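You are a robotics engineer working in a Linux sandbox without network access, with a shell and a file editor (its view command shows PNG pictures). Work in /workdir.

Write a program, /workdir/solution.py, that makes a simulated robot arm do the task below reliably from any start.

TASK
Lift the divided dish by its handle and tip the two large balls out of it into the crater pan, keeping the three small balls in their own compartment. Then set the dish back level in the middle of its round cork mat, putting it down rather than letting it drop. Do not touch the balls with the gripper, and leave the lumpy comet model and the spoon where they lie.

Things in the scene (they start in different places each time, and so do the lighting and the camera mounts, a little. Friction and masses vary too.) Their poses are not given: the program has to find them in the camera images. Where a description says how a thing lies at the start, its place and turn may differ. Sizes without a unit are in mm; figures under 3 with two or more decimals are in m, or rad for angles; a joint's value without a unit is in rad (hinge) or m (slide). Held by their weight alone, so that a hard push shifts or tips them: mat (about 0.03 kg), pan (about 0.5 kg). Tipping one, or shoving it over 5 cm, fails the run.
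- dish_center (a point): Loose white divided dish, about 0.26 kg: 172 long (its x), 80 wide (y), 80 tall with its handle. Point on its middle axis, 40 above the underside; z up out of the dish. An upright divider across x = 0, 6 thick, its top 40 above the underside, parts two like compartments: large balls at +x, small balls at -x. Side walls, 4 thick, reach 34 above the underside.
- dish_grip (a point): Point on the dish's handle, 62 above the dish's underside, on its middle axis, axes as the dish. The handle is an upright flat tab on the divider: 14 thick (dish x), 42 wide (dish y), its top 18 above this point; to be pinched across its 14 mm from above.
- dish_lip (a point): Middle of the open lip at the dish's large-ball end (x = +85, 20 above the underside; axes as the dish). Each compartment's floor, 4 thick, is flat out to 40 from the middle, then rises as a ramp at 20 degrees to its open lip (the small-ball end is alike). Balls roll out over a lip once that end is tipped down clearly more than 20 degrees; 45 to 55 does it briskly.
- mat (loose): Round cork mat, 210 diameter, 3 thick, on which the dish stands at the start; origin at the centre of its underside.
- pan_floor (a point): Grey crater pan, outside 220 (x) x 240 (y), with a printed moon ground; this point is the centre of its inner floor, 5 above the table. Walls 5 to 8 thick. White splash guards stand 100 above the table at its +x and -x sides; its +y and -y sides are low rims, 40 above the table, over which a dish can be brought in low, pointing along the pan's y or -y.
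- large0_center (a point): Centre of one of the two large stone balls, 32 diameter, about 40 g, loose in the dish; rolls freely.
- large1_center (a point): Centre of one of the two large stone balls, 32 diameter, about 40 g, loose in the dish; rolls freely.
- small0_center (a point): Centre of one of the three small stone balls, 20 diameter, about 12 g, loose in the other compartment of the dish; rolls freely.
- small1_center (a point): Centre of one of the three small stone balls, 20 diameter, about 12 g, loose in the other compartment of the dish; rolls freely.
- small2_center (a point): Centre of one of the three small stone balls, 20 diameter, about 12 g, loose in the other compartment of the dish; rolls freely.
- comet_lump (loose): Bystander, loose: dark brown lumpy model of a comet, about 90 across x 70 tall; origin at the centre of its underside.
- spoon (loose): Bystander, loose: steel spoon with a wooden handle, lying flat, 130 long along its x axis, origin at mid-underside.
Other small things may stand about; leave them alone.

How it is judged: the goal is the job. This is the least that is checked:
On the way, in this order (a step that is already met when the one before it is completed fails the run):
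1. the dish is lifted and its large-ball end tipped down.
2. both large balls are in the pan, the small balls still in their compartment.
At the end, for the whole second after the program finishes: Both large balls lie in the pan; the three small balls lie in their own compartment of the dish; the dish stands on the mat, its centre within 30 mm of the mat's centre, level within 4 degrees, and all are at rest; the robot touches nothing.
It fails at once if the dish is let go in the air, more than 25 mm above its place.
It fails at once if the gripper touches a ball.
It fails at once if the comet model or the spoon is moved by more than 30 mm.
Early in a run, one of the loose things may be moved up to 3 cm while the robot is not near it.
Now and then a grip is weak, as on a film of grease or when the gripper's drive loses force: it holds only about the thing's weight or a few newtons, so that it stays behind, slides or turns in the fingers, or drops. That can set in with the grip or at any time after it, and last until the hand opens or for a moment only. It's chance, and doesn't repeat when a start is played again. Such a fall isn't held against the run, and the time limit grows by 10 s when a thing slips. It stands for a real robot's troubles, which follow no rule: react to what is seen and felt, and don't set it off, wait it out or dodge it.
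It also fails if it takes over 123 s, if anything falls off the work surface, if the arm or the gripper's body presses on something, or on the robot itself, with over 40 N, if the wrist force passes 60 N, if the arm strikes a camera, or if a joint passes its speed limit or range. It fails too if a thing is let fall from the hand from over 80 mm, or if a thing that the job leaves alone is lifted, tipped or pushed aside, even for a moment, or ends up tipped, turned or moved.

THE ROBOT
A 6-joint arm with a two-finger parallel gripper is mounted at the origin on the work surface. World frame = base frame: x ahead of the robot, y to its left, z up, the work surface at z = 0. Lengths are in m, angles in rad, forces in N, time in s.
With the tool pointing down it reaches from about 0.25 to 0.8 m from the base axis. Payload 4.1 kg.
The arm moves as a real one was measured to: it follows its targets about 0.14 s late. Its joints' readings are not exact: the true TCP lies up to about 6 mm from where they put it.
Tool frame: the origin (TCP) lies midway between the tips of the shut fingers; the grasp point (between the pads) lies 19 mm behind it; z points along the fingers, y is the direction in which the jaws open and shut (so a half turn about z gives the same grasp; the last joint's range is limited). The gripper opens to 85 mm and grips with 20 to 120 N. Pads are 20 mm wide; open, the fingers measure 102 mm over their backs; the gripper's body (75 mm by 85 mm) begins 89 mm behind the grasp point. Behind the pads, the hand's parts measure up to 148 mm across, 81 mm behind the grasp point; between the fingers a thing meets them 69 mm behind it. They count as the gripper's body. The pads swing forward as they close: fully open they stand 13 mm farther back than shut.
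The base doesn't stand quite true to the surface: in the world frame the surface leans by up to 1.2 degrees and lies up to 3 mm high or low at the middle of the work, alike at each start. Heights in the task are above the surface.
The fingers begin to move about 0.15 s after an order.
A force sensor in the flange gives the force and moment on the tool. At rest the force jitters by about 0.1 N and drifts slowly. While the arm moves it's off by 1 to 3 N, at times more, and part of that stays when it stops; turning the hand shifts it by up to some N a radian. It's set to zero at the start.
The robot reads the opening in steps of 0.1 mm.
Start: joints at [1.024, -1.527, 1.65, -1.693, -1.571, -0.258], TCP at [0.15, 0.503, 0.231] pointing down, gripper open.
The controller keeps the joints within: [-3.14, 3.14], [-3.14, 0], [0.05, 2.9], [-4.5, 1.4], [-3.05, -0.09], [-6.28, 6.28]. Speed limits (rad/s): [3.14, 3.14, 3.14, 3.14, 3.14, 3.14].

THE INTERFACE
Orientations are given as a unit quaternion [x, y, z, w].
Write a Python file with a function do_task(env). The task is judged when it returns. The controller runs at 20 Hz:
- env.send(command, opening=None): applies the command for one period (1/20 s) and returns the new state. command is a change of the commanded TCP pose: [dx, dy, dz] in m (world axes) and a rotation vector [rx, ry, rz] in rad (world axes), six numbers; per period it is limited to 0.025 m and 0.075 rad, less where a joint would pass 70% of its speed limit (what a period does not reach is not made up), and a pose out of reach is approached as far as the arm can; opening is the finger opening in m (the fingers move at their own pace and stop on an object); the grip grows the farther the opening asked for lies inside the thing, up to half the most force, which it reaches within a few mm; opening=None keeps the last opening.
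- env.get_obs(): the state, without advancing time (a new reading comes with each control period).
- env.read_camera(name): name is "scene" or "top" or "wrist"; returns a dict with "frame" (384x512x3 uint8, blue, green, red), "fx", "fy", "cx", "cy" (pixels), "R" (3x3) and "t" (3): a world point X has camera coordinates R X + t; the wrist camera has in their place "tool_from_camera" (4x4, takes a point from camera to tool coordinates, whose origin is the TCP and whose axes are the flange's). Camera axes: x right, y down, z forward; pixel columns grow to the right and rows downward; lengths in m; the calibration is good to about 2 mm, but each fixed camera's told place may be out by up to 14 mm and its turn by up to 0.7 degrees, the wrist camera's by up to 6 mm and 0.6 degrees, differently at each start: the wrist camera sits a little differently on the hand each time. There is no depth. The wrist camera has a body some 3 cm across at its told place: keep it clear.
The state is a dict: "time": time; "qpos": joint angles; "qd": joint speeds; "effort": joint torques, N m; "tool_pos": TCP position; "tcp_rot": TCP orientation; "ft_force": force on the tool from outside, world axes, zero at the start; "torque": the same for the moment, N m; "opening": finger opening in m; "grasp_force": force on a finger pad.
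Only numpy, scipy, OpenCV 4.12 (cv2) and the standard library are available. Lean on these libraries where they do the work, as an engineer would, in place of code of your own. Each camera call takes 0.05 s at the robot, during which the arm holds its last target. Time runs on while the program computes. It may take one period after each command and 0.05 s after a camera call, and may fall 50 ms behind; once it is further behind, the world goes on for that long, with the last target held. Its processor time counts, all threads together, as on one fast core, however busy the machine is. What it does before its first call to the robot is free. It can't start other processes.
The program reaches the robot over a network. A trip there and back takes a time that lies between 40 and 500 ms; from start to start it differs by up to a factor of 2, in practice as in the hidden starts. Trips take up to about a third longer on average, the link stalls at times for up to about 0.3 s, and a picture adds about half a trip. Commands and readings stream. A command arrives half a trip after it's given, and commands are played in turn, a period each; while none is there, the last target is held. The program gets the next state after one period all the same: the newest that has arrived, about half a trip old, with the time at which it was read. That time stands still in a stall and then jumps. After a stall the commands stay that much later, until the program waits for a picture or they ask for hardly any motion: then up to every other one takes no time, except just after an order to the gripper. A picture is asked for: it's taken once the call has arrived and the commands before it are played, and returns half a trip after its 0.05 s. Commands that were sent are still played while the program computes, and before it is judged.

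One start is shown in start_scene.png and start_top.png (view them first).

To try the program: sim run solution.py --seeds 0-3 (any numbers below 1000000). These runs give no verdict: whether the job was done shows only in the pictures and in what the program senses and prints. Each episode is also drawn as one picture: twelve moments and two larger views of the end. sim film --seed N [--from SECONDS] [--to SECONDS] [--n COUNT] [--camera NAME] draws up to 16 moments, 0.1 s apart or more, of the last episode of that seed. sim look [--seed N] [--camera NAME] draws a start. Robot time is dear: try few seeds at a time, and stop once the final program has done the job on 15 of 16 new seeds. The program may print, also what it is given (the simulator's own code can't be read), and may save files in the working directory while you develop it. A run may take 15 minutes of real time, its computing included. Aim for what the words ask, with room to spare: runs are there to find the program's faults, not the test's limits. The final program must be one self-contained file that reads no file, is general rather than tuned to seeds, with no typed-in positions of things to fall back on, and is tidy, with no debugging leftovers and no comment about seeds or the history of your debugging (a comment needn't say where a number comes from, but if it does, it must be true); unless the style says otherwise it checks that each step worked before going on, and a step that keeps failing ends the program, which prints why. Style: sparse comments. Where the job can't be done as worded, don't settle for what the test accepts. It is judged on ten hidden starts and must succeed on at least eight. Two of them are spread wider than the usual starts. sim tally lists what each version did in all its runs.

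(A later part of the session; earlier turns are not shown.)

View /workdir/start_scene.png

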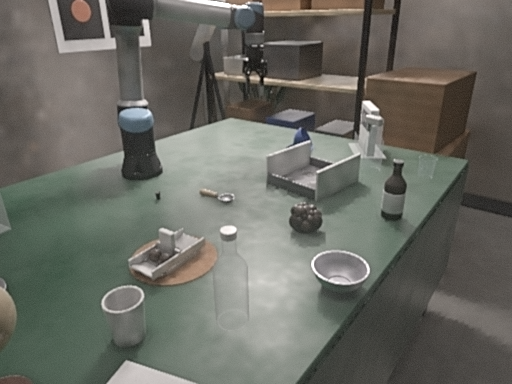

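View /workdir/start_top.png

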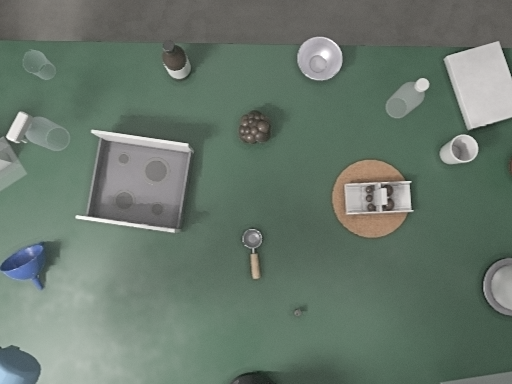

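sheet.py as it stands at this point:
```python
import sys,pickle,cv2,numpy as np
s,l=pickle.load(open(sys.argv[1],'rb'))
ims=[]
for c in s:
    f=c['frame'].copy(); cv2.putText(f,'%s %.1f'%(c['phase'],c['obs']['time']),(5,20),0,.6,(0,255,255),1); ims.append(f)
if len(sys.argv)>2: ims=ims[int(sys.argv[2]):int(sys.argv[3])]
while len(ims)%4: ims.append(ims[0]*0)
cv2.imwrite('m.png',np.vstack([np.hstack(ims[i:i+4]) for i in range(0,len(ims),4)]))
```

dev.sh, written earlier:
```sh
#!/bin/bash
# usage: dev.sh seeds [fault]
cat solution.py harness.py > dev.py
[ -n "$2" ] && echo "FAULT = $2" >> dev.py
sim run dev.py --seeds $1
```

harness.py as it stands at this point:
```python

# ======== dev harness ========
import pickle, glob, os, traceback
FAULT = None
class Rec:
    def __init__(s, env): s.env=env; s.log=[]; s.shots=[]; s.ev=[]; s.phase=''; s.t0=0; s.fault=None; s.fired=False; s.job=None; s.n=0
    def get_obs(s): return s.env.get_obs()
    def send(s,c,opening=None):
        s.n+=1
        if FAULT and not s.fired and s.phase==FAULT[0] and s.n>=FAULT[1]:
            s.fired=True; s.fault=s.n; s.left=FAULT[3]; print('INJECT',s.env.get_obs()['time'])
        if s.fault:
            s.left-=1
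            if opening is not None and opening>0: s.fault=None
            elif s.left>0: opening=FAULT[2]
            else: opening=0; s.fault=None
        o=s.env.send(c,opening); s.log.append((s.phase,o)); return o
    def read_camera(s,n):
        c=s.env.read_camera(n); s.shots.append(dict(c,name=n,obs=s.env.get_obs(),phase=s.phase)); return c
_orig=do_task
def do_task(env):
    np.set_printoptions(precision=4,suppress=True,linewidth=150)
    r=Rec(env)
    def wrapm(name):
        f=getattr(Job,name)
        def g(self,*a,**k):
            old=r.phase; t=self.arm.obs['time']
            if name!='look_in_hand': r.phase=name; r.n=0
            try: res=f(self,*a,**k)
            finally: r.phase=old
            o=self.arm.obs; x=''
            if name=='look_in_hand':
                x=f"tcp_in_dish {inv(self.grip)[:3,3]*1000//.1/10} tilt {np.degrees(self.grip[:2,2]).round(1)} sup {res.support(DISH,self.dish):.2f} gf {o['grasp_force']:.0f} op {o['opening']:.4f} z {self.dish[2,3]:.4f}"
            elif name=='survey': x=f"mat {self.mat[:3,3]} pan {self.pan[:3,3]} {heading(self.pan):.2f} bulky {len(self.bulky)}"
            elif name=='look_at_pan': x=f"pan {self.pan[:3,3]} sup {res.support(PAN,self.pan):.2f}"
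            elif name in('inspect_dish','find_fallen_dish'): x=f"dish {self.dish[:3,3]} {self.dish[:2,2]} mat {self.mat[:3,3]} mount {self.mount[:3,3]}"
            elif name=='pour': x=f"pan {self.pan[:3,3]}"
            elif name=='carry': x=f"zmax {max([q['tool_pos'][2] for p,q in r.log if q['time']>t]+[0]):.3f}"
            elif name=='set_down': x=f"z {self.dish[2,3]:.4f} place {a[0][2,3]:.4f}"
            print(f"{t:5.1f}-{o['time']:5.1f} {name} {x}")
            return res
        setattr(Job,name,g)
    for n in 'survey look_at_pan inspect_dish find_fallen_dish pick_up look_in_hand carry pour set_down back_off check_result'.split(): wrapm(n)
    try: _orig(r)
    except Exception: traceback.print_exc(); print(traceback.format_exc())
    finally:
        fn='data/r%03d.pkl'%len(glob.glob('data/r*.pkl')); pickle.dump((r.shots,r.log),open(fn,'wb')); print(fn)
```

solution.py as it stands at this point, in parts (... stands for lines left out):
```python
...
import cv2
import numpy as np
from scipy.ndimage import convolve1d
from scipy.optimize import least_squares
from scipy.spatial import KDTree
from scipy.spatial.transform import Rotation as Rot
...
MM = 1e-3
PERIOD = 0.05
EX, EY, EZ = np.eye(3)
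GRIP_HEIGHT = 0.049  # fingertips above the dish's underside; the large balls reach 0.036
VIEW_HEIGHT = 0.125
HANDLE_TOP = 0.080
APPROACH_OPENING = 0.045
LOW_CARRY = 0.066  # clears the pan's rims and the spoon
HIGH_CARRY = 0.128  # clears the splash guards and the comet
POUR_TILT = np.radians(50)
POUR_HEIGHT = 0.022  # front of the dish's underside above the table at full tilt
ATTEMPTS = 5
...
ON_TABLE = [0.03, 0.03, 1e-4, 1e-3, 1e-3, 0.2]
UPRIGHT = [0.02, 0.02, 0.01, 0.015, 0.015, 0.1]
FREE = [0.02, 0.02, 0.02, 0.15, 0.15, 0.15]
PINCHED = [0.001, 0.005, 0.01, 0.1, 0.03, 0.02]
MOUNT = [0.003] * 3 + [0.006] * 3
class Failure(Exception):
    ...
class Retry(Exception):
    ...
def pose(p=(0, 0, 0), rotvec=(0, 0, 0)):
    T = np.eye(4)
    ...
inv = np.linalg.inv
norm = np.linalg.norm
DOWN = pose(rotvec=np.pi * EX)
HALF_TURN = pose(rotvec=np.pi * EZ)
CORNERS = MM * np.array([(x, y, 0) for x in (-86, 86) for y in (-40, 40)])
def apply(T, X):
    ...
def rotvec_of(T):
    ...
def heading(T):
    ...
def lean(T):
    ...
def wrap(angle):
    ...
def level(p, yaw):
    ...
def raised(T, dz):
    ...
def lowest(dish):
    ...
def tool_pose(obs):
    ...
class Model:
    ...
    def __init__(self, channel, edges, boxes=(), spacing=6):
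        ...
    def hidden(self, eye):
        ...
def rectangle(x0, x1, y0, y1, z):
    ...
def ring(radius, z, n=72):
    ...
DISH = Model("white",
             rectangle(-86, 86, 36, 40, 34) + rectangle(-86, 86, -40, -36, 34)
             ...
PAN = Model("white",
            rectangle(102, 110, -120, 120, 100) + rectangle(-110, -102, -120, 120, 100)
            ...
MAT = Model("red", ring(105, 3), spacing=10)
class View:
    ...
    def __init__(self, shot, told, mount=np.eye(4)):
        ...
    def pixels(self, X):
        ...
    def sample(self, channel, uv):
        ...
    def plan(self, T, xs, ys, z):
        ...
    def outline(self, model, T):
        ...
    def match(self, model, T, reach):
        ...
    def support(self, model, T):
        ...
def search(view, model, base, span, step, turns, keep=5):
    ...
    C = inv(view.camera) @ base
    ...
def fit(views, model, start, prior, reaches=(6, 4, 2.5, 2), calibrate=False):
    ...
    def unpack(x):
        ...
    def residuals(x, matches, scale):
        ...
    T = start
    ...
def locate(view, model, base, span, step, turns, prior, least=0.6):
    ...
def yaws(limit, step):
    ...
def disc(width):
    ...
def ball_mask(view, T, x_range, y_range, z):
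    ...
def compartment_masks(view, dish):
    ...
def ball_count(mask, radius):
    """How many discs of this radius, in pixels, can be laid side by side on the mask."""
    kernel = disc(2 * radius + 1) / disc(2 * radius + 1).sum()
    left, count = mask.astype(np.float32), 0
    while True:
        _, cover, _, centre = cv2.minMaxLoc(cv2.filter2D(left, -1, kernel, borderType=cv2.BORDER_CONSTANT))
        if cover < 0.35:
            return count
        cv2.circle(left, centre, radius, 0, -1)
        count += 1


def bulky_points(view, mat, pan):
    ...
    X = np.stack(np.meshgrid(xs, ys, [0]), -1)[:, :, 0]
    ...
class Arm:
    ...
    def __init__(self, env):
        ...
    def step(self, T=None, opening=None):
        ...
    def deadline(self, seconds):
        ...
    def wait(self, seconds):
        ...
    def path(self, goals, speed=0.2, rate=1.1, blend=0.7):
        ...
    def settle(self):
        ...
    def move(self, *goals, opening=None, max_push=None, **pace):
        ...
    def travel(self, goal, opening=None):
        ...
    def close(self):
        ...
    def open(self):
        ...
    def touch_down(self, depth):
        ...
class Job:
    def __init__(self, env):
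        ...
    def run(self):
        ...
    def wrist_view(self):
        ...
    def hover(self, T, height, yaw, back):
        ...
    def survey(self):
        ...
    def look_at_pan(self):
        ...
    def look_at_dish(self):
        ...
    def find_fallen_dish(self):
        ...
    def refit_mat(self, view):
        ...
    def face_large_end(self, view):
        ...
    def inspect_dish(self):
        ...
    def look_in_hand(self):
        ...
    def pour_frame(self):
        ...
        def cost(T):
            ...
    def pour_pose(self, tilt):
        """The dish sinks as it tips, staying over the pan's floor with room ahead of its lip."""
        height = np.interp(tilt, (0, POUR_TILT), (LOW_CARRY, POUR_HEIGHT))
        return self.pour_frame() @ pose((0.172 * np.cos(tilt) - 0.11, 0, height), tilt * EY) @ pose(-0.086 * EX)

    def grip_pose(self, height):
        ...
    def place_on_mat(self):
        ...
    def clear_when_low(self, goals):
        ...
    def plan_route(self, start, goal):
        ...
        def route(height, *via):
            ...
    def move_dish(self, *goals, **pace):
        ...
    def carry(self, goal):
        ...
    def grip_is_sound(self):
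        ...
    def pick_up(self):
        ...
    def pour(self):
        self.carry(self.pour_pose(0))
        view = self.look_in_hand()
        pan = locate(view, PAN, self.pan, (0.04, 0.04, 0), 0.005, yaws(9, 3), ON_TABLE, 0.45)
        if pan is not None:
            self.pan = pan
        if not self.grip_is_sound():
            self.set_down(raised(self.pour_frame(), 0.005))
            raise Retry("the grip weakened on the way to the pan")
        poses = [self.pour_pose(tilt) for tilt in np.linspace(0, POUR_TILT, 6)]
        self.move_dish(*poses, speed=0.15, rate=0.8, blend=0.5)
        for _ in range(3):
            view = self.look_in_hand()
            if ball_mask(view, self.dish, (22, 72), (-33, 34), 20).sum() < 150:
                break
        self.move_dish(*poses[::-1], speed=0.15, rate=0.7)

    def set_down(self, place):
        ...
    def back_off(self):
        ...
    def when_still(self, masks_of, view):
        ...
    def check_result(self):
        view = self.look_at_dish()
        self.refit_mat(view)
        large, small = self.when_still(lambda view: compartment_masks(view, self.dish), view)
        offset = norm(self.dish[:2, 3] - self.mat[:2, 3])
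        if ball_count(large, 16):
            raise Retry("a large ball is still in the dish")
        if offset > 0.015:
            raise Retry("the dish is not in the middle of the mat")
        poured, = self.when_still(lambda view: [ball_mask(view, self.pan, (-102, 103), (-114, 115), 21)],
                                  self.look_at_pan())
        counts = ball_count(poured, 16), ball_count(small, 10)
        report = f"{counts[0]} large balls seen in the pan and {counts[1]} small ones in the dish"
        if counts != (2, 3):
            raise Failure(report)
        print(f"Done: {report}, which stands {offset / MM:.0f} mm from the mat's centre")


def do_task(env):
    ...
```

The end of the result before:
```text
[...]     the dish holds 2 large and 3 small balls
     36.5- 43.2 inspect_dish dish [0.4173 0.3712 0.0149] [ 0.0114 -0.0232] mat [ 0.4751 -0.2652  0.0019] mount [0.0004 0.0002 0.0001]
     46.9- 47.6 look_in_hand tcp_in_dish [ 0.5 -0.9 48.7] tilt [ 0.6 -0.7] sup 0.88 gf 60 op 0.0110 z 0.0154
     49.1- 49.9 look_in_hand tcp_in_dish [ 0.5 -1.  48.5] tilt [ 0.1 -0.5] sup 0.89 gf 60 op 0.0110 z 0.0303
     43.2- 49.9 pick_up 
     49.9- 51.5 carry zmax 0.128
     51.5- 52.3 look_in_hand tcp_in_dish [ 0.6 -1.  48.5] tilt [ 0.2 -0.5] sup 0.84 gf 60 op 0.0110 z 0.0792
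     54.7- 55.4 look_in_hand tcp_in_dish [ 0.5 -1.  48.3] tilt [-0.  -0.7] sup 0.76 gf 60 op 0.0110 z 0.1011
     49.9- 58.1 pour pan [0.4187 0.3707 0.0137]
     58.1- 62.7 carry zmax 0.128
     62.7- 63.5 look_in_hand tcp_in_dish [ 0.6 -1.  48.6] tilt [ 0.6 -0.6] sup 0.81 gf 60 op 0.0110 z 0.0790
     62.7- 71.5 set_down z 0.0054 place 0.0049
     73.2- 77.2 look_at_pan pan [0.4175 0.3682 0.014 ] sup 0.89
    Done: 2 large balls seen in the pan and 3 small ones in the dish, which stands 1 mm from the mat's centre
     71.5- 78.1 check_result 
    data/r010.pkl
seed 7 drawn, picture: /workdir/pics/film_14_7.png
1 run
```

```bash
cd /workdir; python sheet.py data/r009.pkl 6 20; python - <<'E'
import pickle,numpy as np
np.set_printoptions(precision=4,suppress=True,linewidth=150)
s,l=pickle.load(open('data/r009.pkl','rb'))
for p,o in l[::3]:
    if 58<o['time']<62.5: print(p,round(o['time'],2),o['opening'],round(o['grasp_force'],1),o['ft_force'],o['tool_pos'])
s,l=pickle.load(open('data/r010.pkl','rb'))
for p,o in l[::5]:
    if 27<o['time']<34.5: print(p,round(o['time'],2),o['opening'],round(o['grasp_force'],1),o['ft_force'],o['tool_pos'])
E
```

View /workdir/m.png

```text
set_down 58.13 0.010318 61.3 [ 1.4345 -3.3359 -2.2919] [0.5481 0.256  0.0837]
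set_down 58.27 0.010318 61.3 [ 1.3656 -2.7543 -3.2917] [0.548  0.2559 0.0762]
set_down 58.44 0.010318 61.3 [ 1.4893 -3.239  -2.9799] [0.548  0.2559 0.07  ]
set_down 58.59 0.010318 61.3 [ 1.6028 -3.085  -2.9381] [0.548  0.2559 0.0686]
set_down 58.74 0.010318 61.3 [ 1.3475 -3.2829 -3.0748] [0.548  0.2559 0.0684]
set_down 58.88 0.010318 61.3 [ 1.1475 -2.983  -3.0149] [0.548  0.2559 0.0684]
set_down 59.01 0.010318 61.3 [ 1.2883 -3.0742 -3.0262] [0.548  0.2559 0.0684]
set_down 59.17 0.010318 61.3 [ 1.2968 -3.1685 -2.8929] [0.548  0.2559 0.0684]
set_down 59.33 0.010318 61.3 [ 1.2515 -3.1193 -3.0103] [0.548  0.2559 0.0684]
set_down 59.49 0.010318 61.3 [ 1.23   -3.2454 -2.9334] [0.548  0.2559 0.0683]
set_down 59.64 0.010318 61.3 [ 1.2182 -3.188  -3.0565] [0.548  0.2559 0.0681]
set_down 59.79 0.010318 61.3 [ 1.4127 -3.235  -3.0247] [0.548  0.2559 0.0678]
set_down 59.95 0.010318 61.3 [ 1.6933 -3.2584 -2.944 ] [0.548  0.2559 0.0675]
set_down 60.09 0.010318 61.3 [ 1.782  -3.0439 -2.795 ] [0.548  0.2559 0.0672]
set_down 60.23 0.010318 61.3 [ 1.6844 -3.237  -2.6911] [0.548  0.2559 0.067 ]
set_down 60.34 0.010318 61.3 [ 1.7639 -3.0826 -2.8795] [0.548  0.2559 0.0668]
set_down 60.54 0.010318 61.4 [ 2.0827 -3.4342 -2.2596] [0.5481 0.2559 0.0665]
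set_down 60.68 0.010318 61.5 [ 1.8296 -3.6225 -1.1347] [0.5481 0.2559 0.0663]
set_down 60.84 0.010318 61.6 [ 1.9434 -4.1803  0.1337] [0.5482 0.2559 0.0662]
set_down 60.99 0.010318 61.8 [ 1.9624 -4.3632  1.2051] [0.5483 0.2559 0.066 ]
set_down 61.12 0.010318 61.9 [ 1.866  -4.5643  2.6864] [0.5484 0.2559 0.0659]
set_down 61.26 0.010318 62.0 [ 1.7671 -4.6926  3.2122] [0.5484 0.2559 0.0658]
set_down 61.41 0.010318 62.0 [ 1.95   -4.6476  3.4672] [0.5484 0.2559 0.0658]
set_down 61.58 0.010318 62.0 [ 1.8296 -4.6737  3.405 ] [0.5484 0.2559 0.0658]
set_down 61.75 0.010318 62.0 [ 1.7873 -4.3938  3.4317] [0.5484 0.2559 0.0658]
set_down 61.88 0.0201 0.0 [ 2.4126 -4.0631  0.2094] [0.5483 0.2559 0.0656]
set_down 61.98 0.034974 0.0 [ 1.8581 -3.3619  0.1546] [0.5483 0.256  0.0655]
set_down 62.12 0.045024 0.0 [ 1.9648 -3.3476 -0.0337] [0.5483 0.256  0.0655]
set_down 62.33 0.045024 0.0 [ 1.7876 -3.2201  0.0194] [0.5483 0.256  0.0655]
set_down 62.49 0.045024 0.0 [ 1.8407 -3.432  -0.0869] [0.5483 0.256  0.0655]
set_down 27.21 0.013802 3.2 [ 0.2525 -2.4882 -3.9689] [0.4186 0.3711 0.079 ]
set_down 27.41 0.013802 3.2 [ 0.0034 -2.1336 -4.0836] [0.4184 0.3705 0.0737]
set_down 27.68 0.013802 3.2 [-0.2315 -2.0434 -4.2002] [0.4185 0.3705 0.073 ]
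set_down 27.92 0.013802 3.2 [-0.2662 -2.0989 -3.9937] [0.4185 0.3705 0.073 ]
set_down 28.2 0.013802 3.2 [-0.2882 -2.1921 -4.3286] [0.4185 0.3705 0.073 ]
set_down 28.45 0.013802 3.2 [-0.4752 -2.1046 -3.9381] [0.4185 0.3705 0.0729]
set_down 28.65 0.013802 3.2 [-0.2601 -1.7963 -3.831 ] [0.4185 0.3705 0.0726]
set_down 28.93 0.013802 3.2 [-0.1322 -1.7965 -3.9272] [0.4185 0.3705 0.0721]
set_down 29.18 0.013802 3.2 [ 0.0504 -1.7557 -4.0688] [0.4185 0.3705 0.0717]
set_down 29.36 0.013802 3.2 [-0.1708 -1.7693 -3.9499] [0.4185 0.3705 0.0714]
set_down 29.64 0.013802 3.2 [-0.2879 -1.5645 -4.0451] [0.4185 0.3705 0.0708]
set_down 29.89 0.013802 3.2 [-0.4495 -1.7077 -4.3939] [0.4185 0.3705 0.0704]
set_down 30.19 0.013802 3.2 [-0.3347 -1.6365 -3.7818] [0.4185 0.3705 0.0698]
set_down 30.42 0.013802 3.2 [-0.3827 -1.6821 -3.9616] [0.4185 0.3705 0.0695]
set_down 30.7 0.013802 3.2 [-0.6323 -1.1459 -3.807 ] [0.4185 0.3705 0.0689]
set_down 30.94 0.013802 3.2 [-0.7151 -1.4241 -3.9911] [0.4185 0.3705 0.0685]
set_down 31.17 0.013802 3.2 [-0.4601 -1.6878 -4.0277] [0.4185 0.3705 0.0681]
set_down 31.44 0.013802 3.2 [-0.2058 -1.6884 -3.8589] [0.4185 0.3705 0.0676]
set_down 31.68 0.013802 3.2 [-0.3001 -1.6888 -3.9799] [0.4185 0.3705 0.0672]
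set_down 31.93 0.013802 3.2 [-0.3766 -1.7314 -3.9304] [0.4185 0.3705 0.0668]
set_down 32.19 0.013802 3.3 [-0.1238 -1.8886 -1.7141] [0.4186 0.3705 0.0664]
set_down 32.44 0.013802 4.1 [-0.056  -2.5305  0.3774] [0.4187 0.3705 0.0661]
set_down 32.69 0.013802 5.3 [-0.4178 -3.1373  2.3278] [0.4188 0.3705 0.0659]
set_down 32.92 0.013802 5.8 [-0.4614 -3.6643  3.1783] [0.4189 0.3705 0.0658]
set_down 33.19 0.013802 5.8 [-0.469  -3.7409  3.4448] [0.4189 0.3705 0.0658]
set_down 33.46 0.043416 0.0 [-0.1415 -1.617   0.8336] [0.4187 0.3706 0.0656]
set_down 33.64 0.045024 0.0 [-0.1952 -1.6073  0.5619] [0.4187 0.3706 0.0656]
set_down 33.9 0.045024 0.0 [-0.3818 -1.5497  0.512 ] [0.4188 0.3706 0.0656]
set_down 34.12 0.045024 0.0 [-0.2513 -1.6827  0.8337] [0.4187 0.3706 0.0657]
set_down 34.37 0.045024 0.0 [-0.4895 -2.3456 -1.3231] [0.4186 0.3706 0.0726]
```

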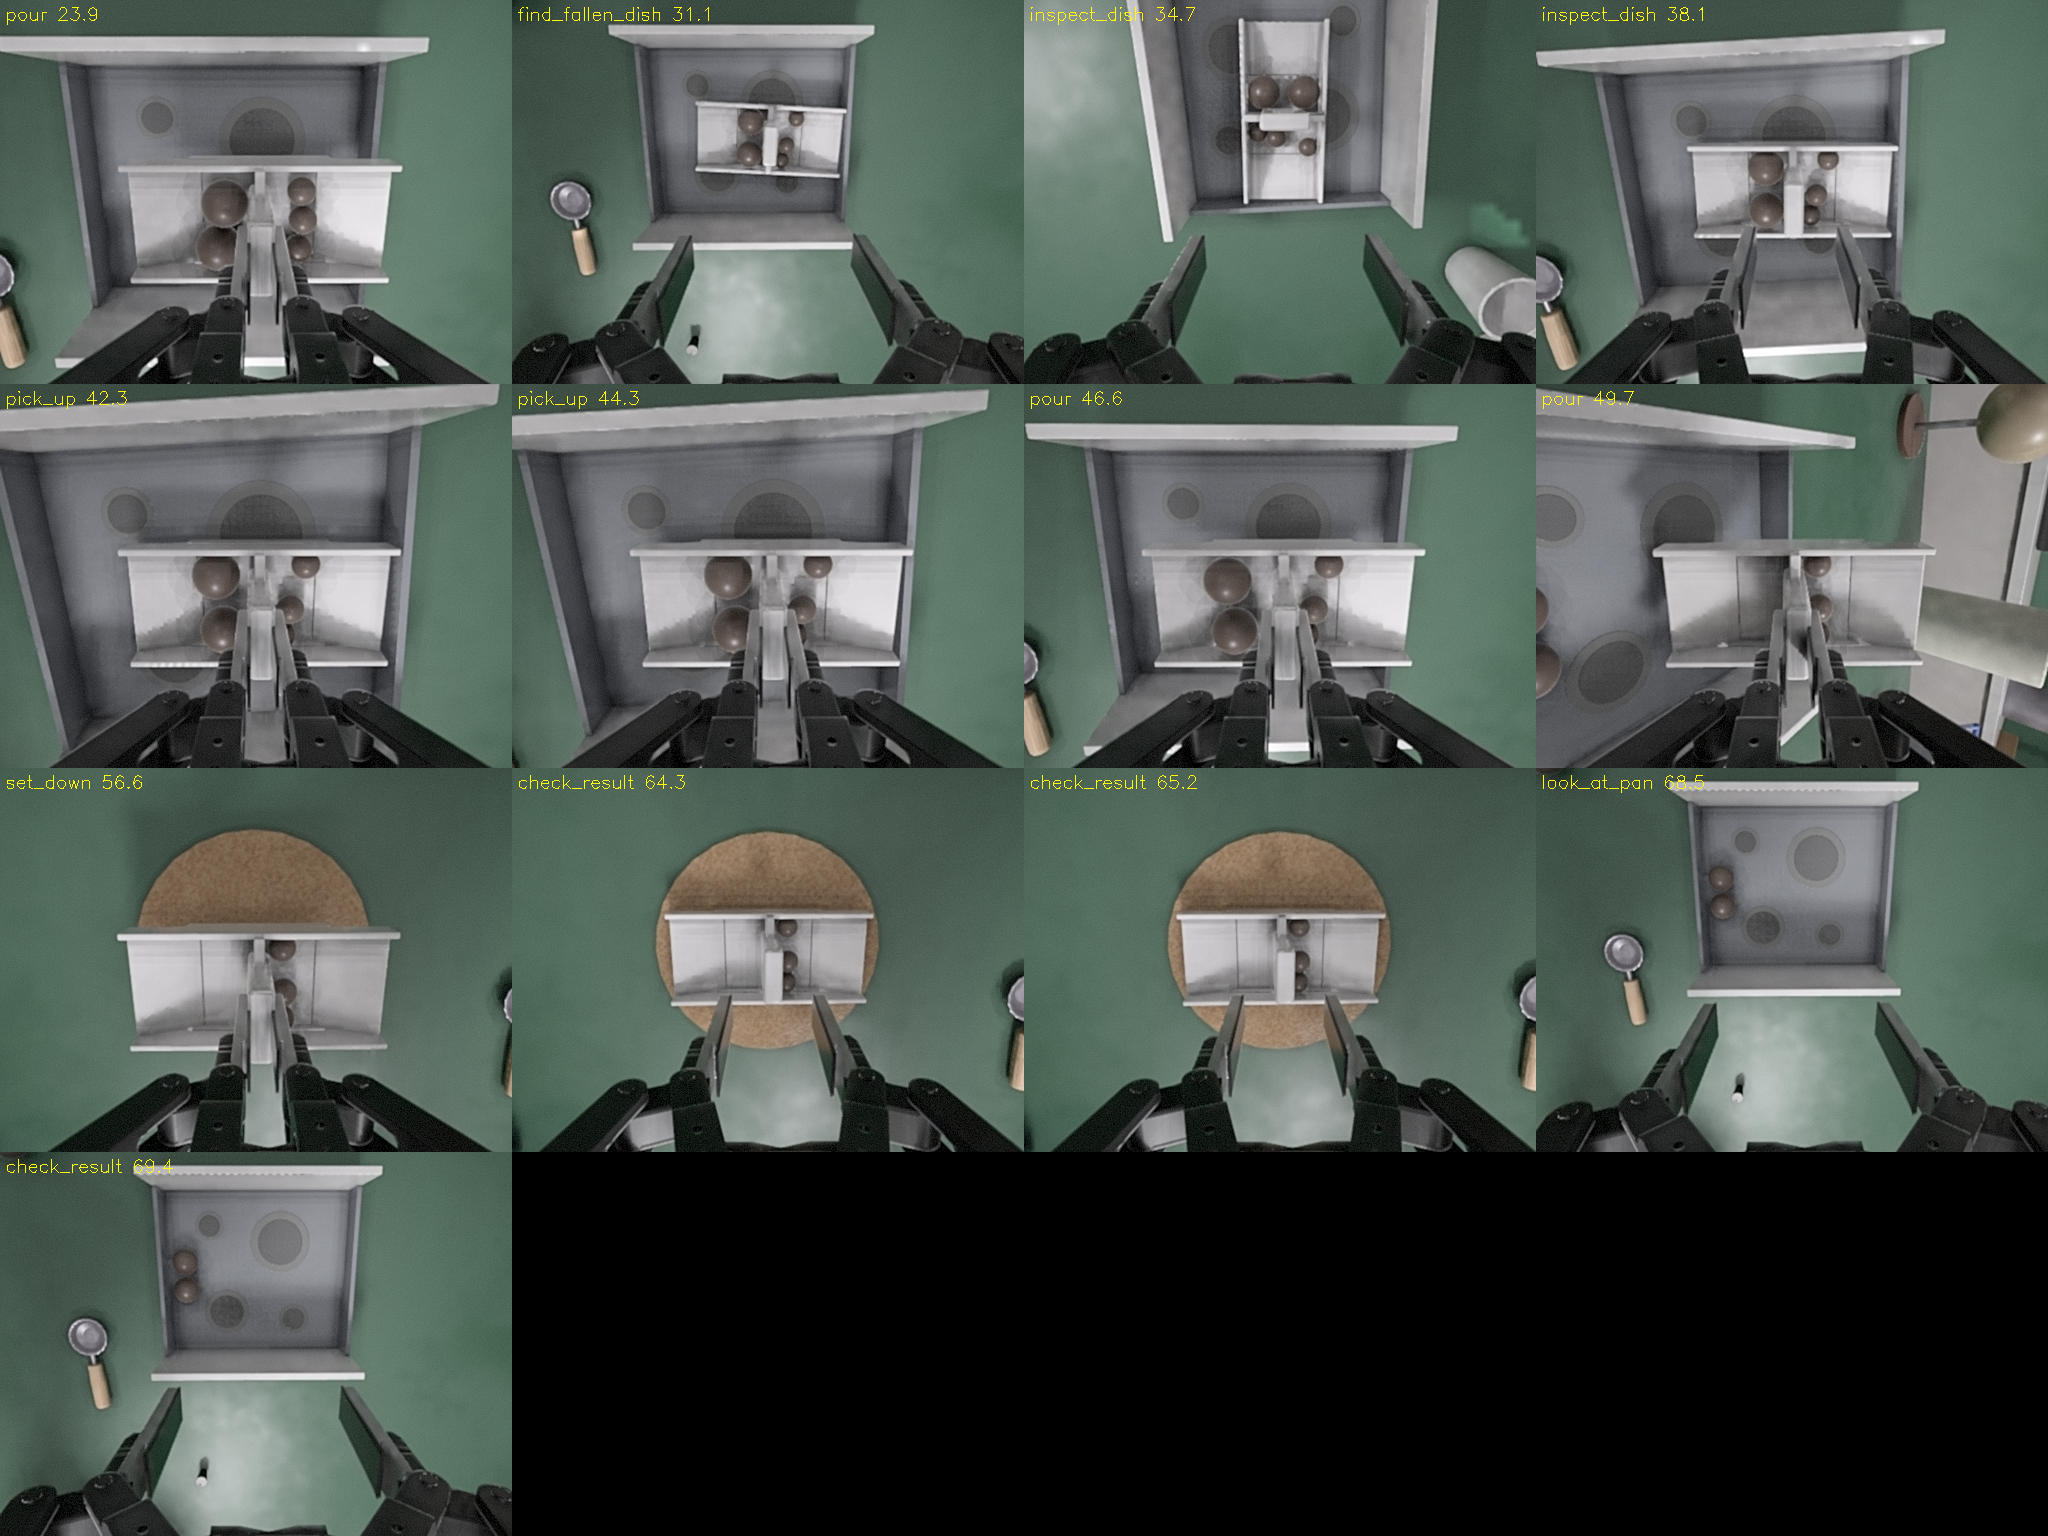

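```bash
cd /workdir; cat > t8.py <<'E'
from solution import *
import pickle,glob
ims=[]
for f in sorted(glob.glob('data/r*.pkl'))[6:]:
  for c in pickle.load(open(f,'rb'))[0]:
    if c['name']!='wrist' or c['phase'] not in('check_result','inspect_dish') or c['obs']['opening']>.06: continue
    v=View(c,c['tool_from_camera'])
    G=locate(v,DISH,inv(level(.125*EZ,np.pi/2)@DOWN),(.01,.01,.004),.004,[pose()],FREE,0)
    ms=compartment_masks(v,G)
    if ms[0].sum()<ms[1].sum(): ms=ms[::-1]
    m=ms[1] if ms[1].sum()>100 else ms[0]
    k=disc(21)/disc(21).sum(); left=m.astype(np.float32); cs=[]
    for i in range(4):
        _,cv,_,ce=cv2.minMaxLoc(cv2.filter2D(left,-1,k,borderType=cv2.BORDER_CONSTANT)); cv2.circle(left,ce,10,0,-1); cs.append(round(cv,2))
    print(f,c['phase'],[int(x.sum()) for x in ms],cs); ims.append(np.pad(m*255,2,constant_values=100))
cv2.imwrite('m.png',cv2.resize(np.hstack(ims),None,fx=1.3,fy=1.3))
E
python t8.py
```

```text
data/r006.pkl inspect_dish [1450, 787] [0.81, 0.76, 0.72, 0.05]
data/r006.pkl inspect_dish [1312, 755] [0.79, 0.73, 0.72, 0.02]
data/r006.pkl check_result [792, 0] [0.83, 0.78, 0.77, 0.0]
data/r006.pkl check_result [789, 0] [0.82, 0.78, 0.76, 0.03]
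data/r007.pkl inspect_dish [1427, 789] [0.83, 0.78, 0.74, 0.01]
data/r007.pkl inspect_dish [613, 447] [0.74, 0.59, 0.01, 0.0]
data/r007.pkl check_result [422, 0] [0.67, 0.59, 0.0, 0.0]
data/r007.pkl check_result [418, 0] [0.67, 0.59, 0.0, 0.0]
data/r008.pkl inspect_dish [1381, 687] [0.71, 0.71, 0.65, 0.0]
data/r008.pkl inspect_dish [1363, 710] [0.73, 0.7, 0.7, 0.0]
data/r008.pkl check_result [764, 0] [0.8, 0.79, 0.69, 0.03]
data/r008.pkl check_result [762, 0] [0.81, 0.77, 0.69, 0.03]
data/r009.pkl inspect_dish [1324, 725] [0.74, 0.72, 0.71, 0.01]
data/r009.pkl inspect_dish [1351, 638] [0.82, 0.6, 0.46, 0.04]
data/r009.pkl check_result [484, 0] [0.61, 0.47, 0.36, 0.01]
data/r009.pkl check_result [495, 0] [0.63, 0.49, 0.33, 0.04]
data/r010.pkl inspect_dish [1455, 750] [0.8, 0.74, 0.7, 0.03]
data/r010.pkl inspect_dish [1452, 753] [0.77, 0.74, 0.74, 0.01]
data/r010.pkl check_result [816, 0] [0.83, 0.81, 0.78, 0.02]
data/r010.pkl check_result [813, 0] [0.83, 0.8, 0.78, 0.02]
```

```bash
cd /workdir; python - <<'E'
s=open('solution.py').read()
def rep(a,b):
    global s
    assert s.count(a)==1,a
    s=s.replace(a,b)
rep("cover < 0.35","cover < 0.22")
rep("np.cos(tilt) - 0.11,","np.cos(tilt) - 0.1,")
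rep("self.pan, (0.04, 0.04, 0), 0.005","self.pan, (0.05, 0.05, 0), 0.005")
rep('''        if offset > 0.015:
            raise Retry("the dish is not in the middle of the mat")''','''        if offset > 0.015 or lean(inv(self.mat) @ self.dish) > 0.06:
            raise Retry("the dish does not stand level in the middle of the mat")''')
open('solution.py','w').write(s)
h=open('harness.py').read()
h=h.replace("finally: r.phase=old","""finally:
                r.phase=old
                if name=='carry': r.n=0; r.carries=getattr(r,'carries',0)+1""").replace("s.phase==FAULT[0]","s.phase+('2' if s.phase=='carry' and getattr(s,'carries',0) else '')==FAULT[0]")
open('harness.py','w').write(h)
E
cat > t9.py <<'E'
from solution import *
import pickle,glob
for f in sorted(glob.glob('data/r*.pkl'))[1:]:
    s=pickle.load(open(f,'rb'))[0]
    for c in (s[1],s[-1]):
        v=View(c,c['tool_from_camera'])
        P=locate(v,PAN,inv(pose([-.045,0,.28])@DOWN),(.06,.06,.012),.006,yaws(12,3),UPRIGHT,0)
        m=ball_mask(v,P,(-102,103),(-114,115),21); h=v.plan(P,MM*np.arange(-102,103),MM*np.arange(-114,115),.021)
        print(f,m.sum(),ball_count(m,16),(np.percentile(h,[95,99])-np.percentile(h,30)).round(3),end=' | ')
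    print()
E
python t9.py; ./dev.sh 8 "('pour',27,0.03,8)"; ./dev.sh 9 "('carry2',14,0.03,8)"; ./dev.sh 10 "('pour',18,0.0138,999)"
```

```text
data/r001.pkl 0 0 [0.01  0.011] | data/r001.pkl 1703 2 [0.011 0.063] | 
data/r002.pkl 0 0 [0.01 0.01] | data/r002.pkl 1508 2 [0.011 0.051] | 
data/r003.pkl 0 0 [0.004 0.004] | data/r003.pkl 1492 2 [0.005 0.054] | 
data/r004.pkl 0 0 [0.004 0.005] | data/r004.pkl 1661 2 [0.005 0.057] | 
data/r005.pkl 0 0 [0.002 0.003] | data/r005.pkl 1531 2 [0.004 0.054] | 
data/r006.pkl 0 0 [0.002 0.003] | data/r006.pkl 1500 2 [0.005 0.053] | 
data/r007.pkl 0 0 [0.004 0.005] | data/r007.pkl 812 1 [0.004 0.049] | 
data/r008.pkl 0 0 [0.006 0.007] | data/r008.pkl 1611 2 [0.007 0.06 ] | 
data/r009.pkl 0 0 [0.011 0.012] | data/r009.pkl 1643 2 [0.012 0.063] | 
data/r010.pkl 0 0 [0.015 0.016] | data/r010.pkl 1767 2 [0.016 0.068] | 
seed 8: ran (64.7 s, 2.17 s of it while the program computed)
  peaks (forces smoothed over 0.04 s; joint_speed as a share of its limit): {'wrist_N': 6.55, 'joint_speed': 0.47}
  printed:
      0.0-  0.0 survey mat [0.4891 0.1596 0.    ] pan [ 0.5125 -0.2994  0.    ] -0.10 bulky 566
      0.0-  5.8 look_at_pan pan [ 0.5288 -0.2918  0.0047] sup 0.98
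    the dish holds 2 large and 3 small balls
      5.8- 12.1 inspect_dish dish [0.4896 0.157  0.0107] [-0.0035 -0.0141] mat [0.49   0.165  0.0066] mount [0.0003 0.0002 0.    ]
     15.5- 16.1 look_in_hand tcp_in_dish [-2.  -0.1 50.3] tilt [ 0.1 -0. ] sup 0.84 gf 60 op 0.0109 z 0.0096
     17.4- 18.1 look_in_hand tcp_in_dish [-1.9  0.  50. ] tilt [-0.  -0.2] sup 0.86 gf 60 op 0.0109 z 0.0246
     12.1- 18.1 pick_up 
     18.1- 23.3 carry zmax 0.124
     23.3- 23.9 look_in_hand tcp_in_dish [-1.8 -0.2 50.1] tilt [-0.2 -0.3] sup 0.83 gf 60 op 0.0109 z 0.0721
    INJECT 25.2667
     26.3- 26.9 look_in_hand tcp_in_dish [-1.8 -0.2 50.1] tilt [-0.2 -0.3] sup 0.12 gf 0 op 0.0000 z 0.0926
    27.1 s: the dish slipped out of the fingers; trying again
     27.1- 30.6 back_off 
     30.6- 33.1 find_fallen_dish dish [ 0.5254 -0.3288  0.0177] [0.0372 0.1725] mat [0.49   0.165  0.0066] mount [0.0003 0.0002 0.    ]
    the dish holds 0 large and 3 small balls
     30.6- 39.7 inspect_dish dish [ 0.5262 -0.3267  0.0173] [0.0251 0.1609] mat [0.49   0.165  0.0066] mount [0.0003 0.0002 0.    ]
     43.1- 43.7 look_in_hand tcp_in_dish [-1.6 -0.8 51.3] tilt [ 0.3 -1. ] sup 0.82 gf 61 op 0.0106 z 0.0151
     45.0- 45.6 look_in_hand tcp_in_dish [-1.7 -0.9 51.3] tilt [ 0.2 -0.8] sup 0.81 gf 61 op 0.0106 z 0.0298
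     39.7- 45.6 pick_up 
     45.6- 49.5 carry zmax 0.135
     49.5- 50.0 look_in_hand tcp_in_dish [-1.6 -0.8 51.4] tilt [ 0.4 -0.7] sup 0.83 gf 61 op 0.0106 z 0.0723
     49.5- 57.8 set_down z 0.0099 place 0.0096
     59.2- 62.5 look_at_pan pan [ 0.5283 -0.2904  0.0052] sup 0.98
    Done: 2 large balls seen in the pan and 3 small ones in the dish, which stands 3 mm from the mat's centre
     57.8- 63.1 check_result 
    data/r011.pkl
seed 8 drawn, picture: /workdir/pics/film_15_8.png
1 run
seed 9: ran (65.51 s, 2.36 s of it while the program computed)
  peaks (forces smoothed over 0.04 s; joint_speed as a share of its limit): {'wrist_N': 6.63, 'joint_speed': 0.51}
  printed:
      0.0-  0.0 survey mat [ 0.5769 -0.1685  0.    ] pan [0.5289 0.2726 0.    ] 0.28 bulky 2089
      0.0-  4.1 look_at_pan pan [0.5381 0.2718 0.0114] sup 1.00
    the dish holds 2 large and 3 small balls
      4.1- 10.4 inspect_dish dish [ 0.566  -0.1768  0.0062] [ 0.0043 -0.0086] mat [ 0.5676 -0.1758  0.0034] mount [-0.0021  0.0009  0.0002]
     13.9- 14.5 look_in_hand tcp_in_dish [-0.4 -0.1 49.5] tilt [0.7 0.4] sup 0.85 gf 61 op 0.0109 z 0.0059
     15.7- 16.2 look_in_hand tcp_in_dish [-0.4 -0.2 49.4] tilt [0.2 0.5] sup 0.86 gf 60 op 0.0109 z 0.0206
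     10.4- 16.2 pick_up 
     16.2- 20.4 carry zmax 0.127
     20.4- 21.0 look_in_hand tcp_in_dish [ 0.1 -0.3 49.1] tilt [0.1 0.3] sup 0.86 gf 60 op 0.0109 z 0.0773
     23.3- 23.8 look_in_hand tcp_in_dish [-0.4 -0.1 49.6] tilt [-0.3  0.5] sup 0.60 gf 61 op 0.0109 z 0.0983
     16.2- 26.4 pour pan [0.535  0.2752 0.0113]
    INJECT 26.9833
    28.1 s: the dish slipped out of the fingers; trying again
     28.1- 31.4 back_off 
     31.4- 33.5 find_fallen_dish dish [0.5426 0.2581 0.0195] [-0.0347  0.153 ] mat [ 0.5676 -0.1758  0.0034] mount [-0.0021  0.0009  0.0002]
    the dish holds 0 large and 0 small balls
     31.4- 40.1 inspect_dish dish [0.5374 0.2612 0.0179] [-0.0341  0.1112] mat [ 0.5676 -0.1758  0.0034] mount [-0.0021  0.0009  0.0002]
     43.5- 44.0 look_in_hand tcp_in_dish [ 0.  -0.5 48.3] tilt [0.5 1.3] sup 0.85 gf 61 op 0.0109 z 0.0186
     45.2- 45.8 look_in_hand tcp_in_dish [ 0.2 -0.5 48.4] tilt [0.2 0.6] sup 0.84 gf 60 op 0.0109 z 0.0333
     40.1- 45.8 pick_up 
     45.8- 49.4 carry zmax 0.131
     49.4- 50.0 look_in_hand tcp_in_dish [ 0.1 -0.3 48.5] tilt [0.1 0.8] sup 0.82 gf 60 op 0.0109 z 0.0768
     49.4- 58.3 set_down z 0.0060 place 0.0064
     59.5- 62.8 look_at_pan pan [0.5349 0.2754 0.0116] sup 1.00
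    Stopped: 2 large balls seen in the pan and 1 small ones in the dish
    data/r012.pkl
seed 9 drawn, picture: /workdir/pics/film_16_9.png
1 run
seed 10: ran (48.4 s, 1.41 s of it while the program computed)
  peaks (forces smoothed over 0.04 s; joint_speed as a share of its limit): {'wrist_N': 5.69, 'joint_speed': 0.48}
  printed:
      0.0-  0.0 survey mat [0.5774 0.1359 0.    ] pan [ 0.4571 -0.2648  0.    ] 0.23 bulky 600
      0.0-  5.5 look_at_pan pan [ 0.4644 -0.2878  0.0022] sup 1.00
    the dish holds 2 large and 3 small balls
      5.5- 12.2 inspect_dish dish [0.5962 0.1395 0.0052] [ 0.0039 -0.0078] mat [0.58   0.1343 0.0019] mount [ 0.0024 -0.0023 -0.0007]
     15.8- 16.3 look_in_hand tcp_in_dish [-0.7  0.4 50.1] tilt [ 0.7 -0.2] sup 0.85 gf 61 op 0.0111 z 0.0042
     17.6- 18.2 look_in_hand tcp_in_dish [-0.7  0.4 50. ] tilt [ 0.6 -0.2] sup 0.85 gf 60 op 0.0111 z 0.0190
     12.2- 18.2 pick_up 
     18.2- 22.2 carry zmax 0.119
     22.2- 22.8 look_in_hand tcp_in_dish [-0.8  0.5 49.9] tilt [ 0.5 -0. ] sup 0.88 gf 60 op 0.0111 z 0.0679
    INJECT 23.8333
     25.2- 25.9 look_in_hand tcp_in_dish [-0.8  0.6 49.9] tilt [0.8 0.3] sup 0.81 gf 4 op 0.0138 z 0.0894
     18.2- 28.6 pour pan [ 0.4691 -0.2917  0.0021]
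     28.6- 32.2 carry zmax 0.118
     32.2- 32.9 look_in_hand tcp_in_dish [-0.6  0.5 49.9] tilt [0.6 0.3] sup 0.79 gf 4 op 0.0138 z 0.0679
     32.2- 41.3 set_down z 0.0044 place 0.0049
     42.8- 46.1 look_at_pan pan [ 0.4681 -0.2913  0.0018] sup 1.00
    Done: 2 large balls seen in the pan and 3 small ones in the dish, which stands 0 mm from the mat's centre
     41.3- 46.9 check_result 
    data/r013.pkl
seed 10 drawn, picture: /workdir/pics/film_17_10.png
1 run
```

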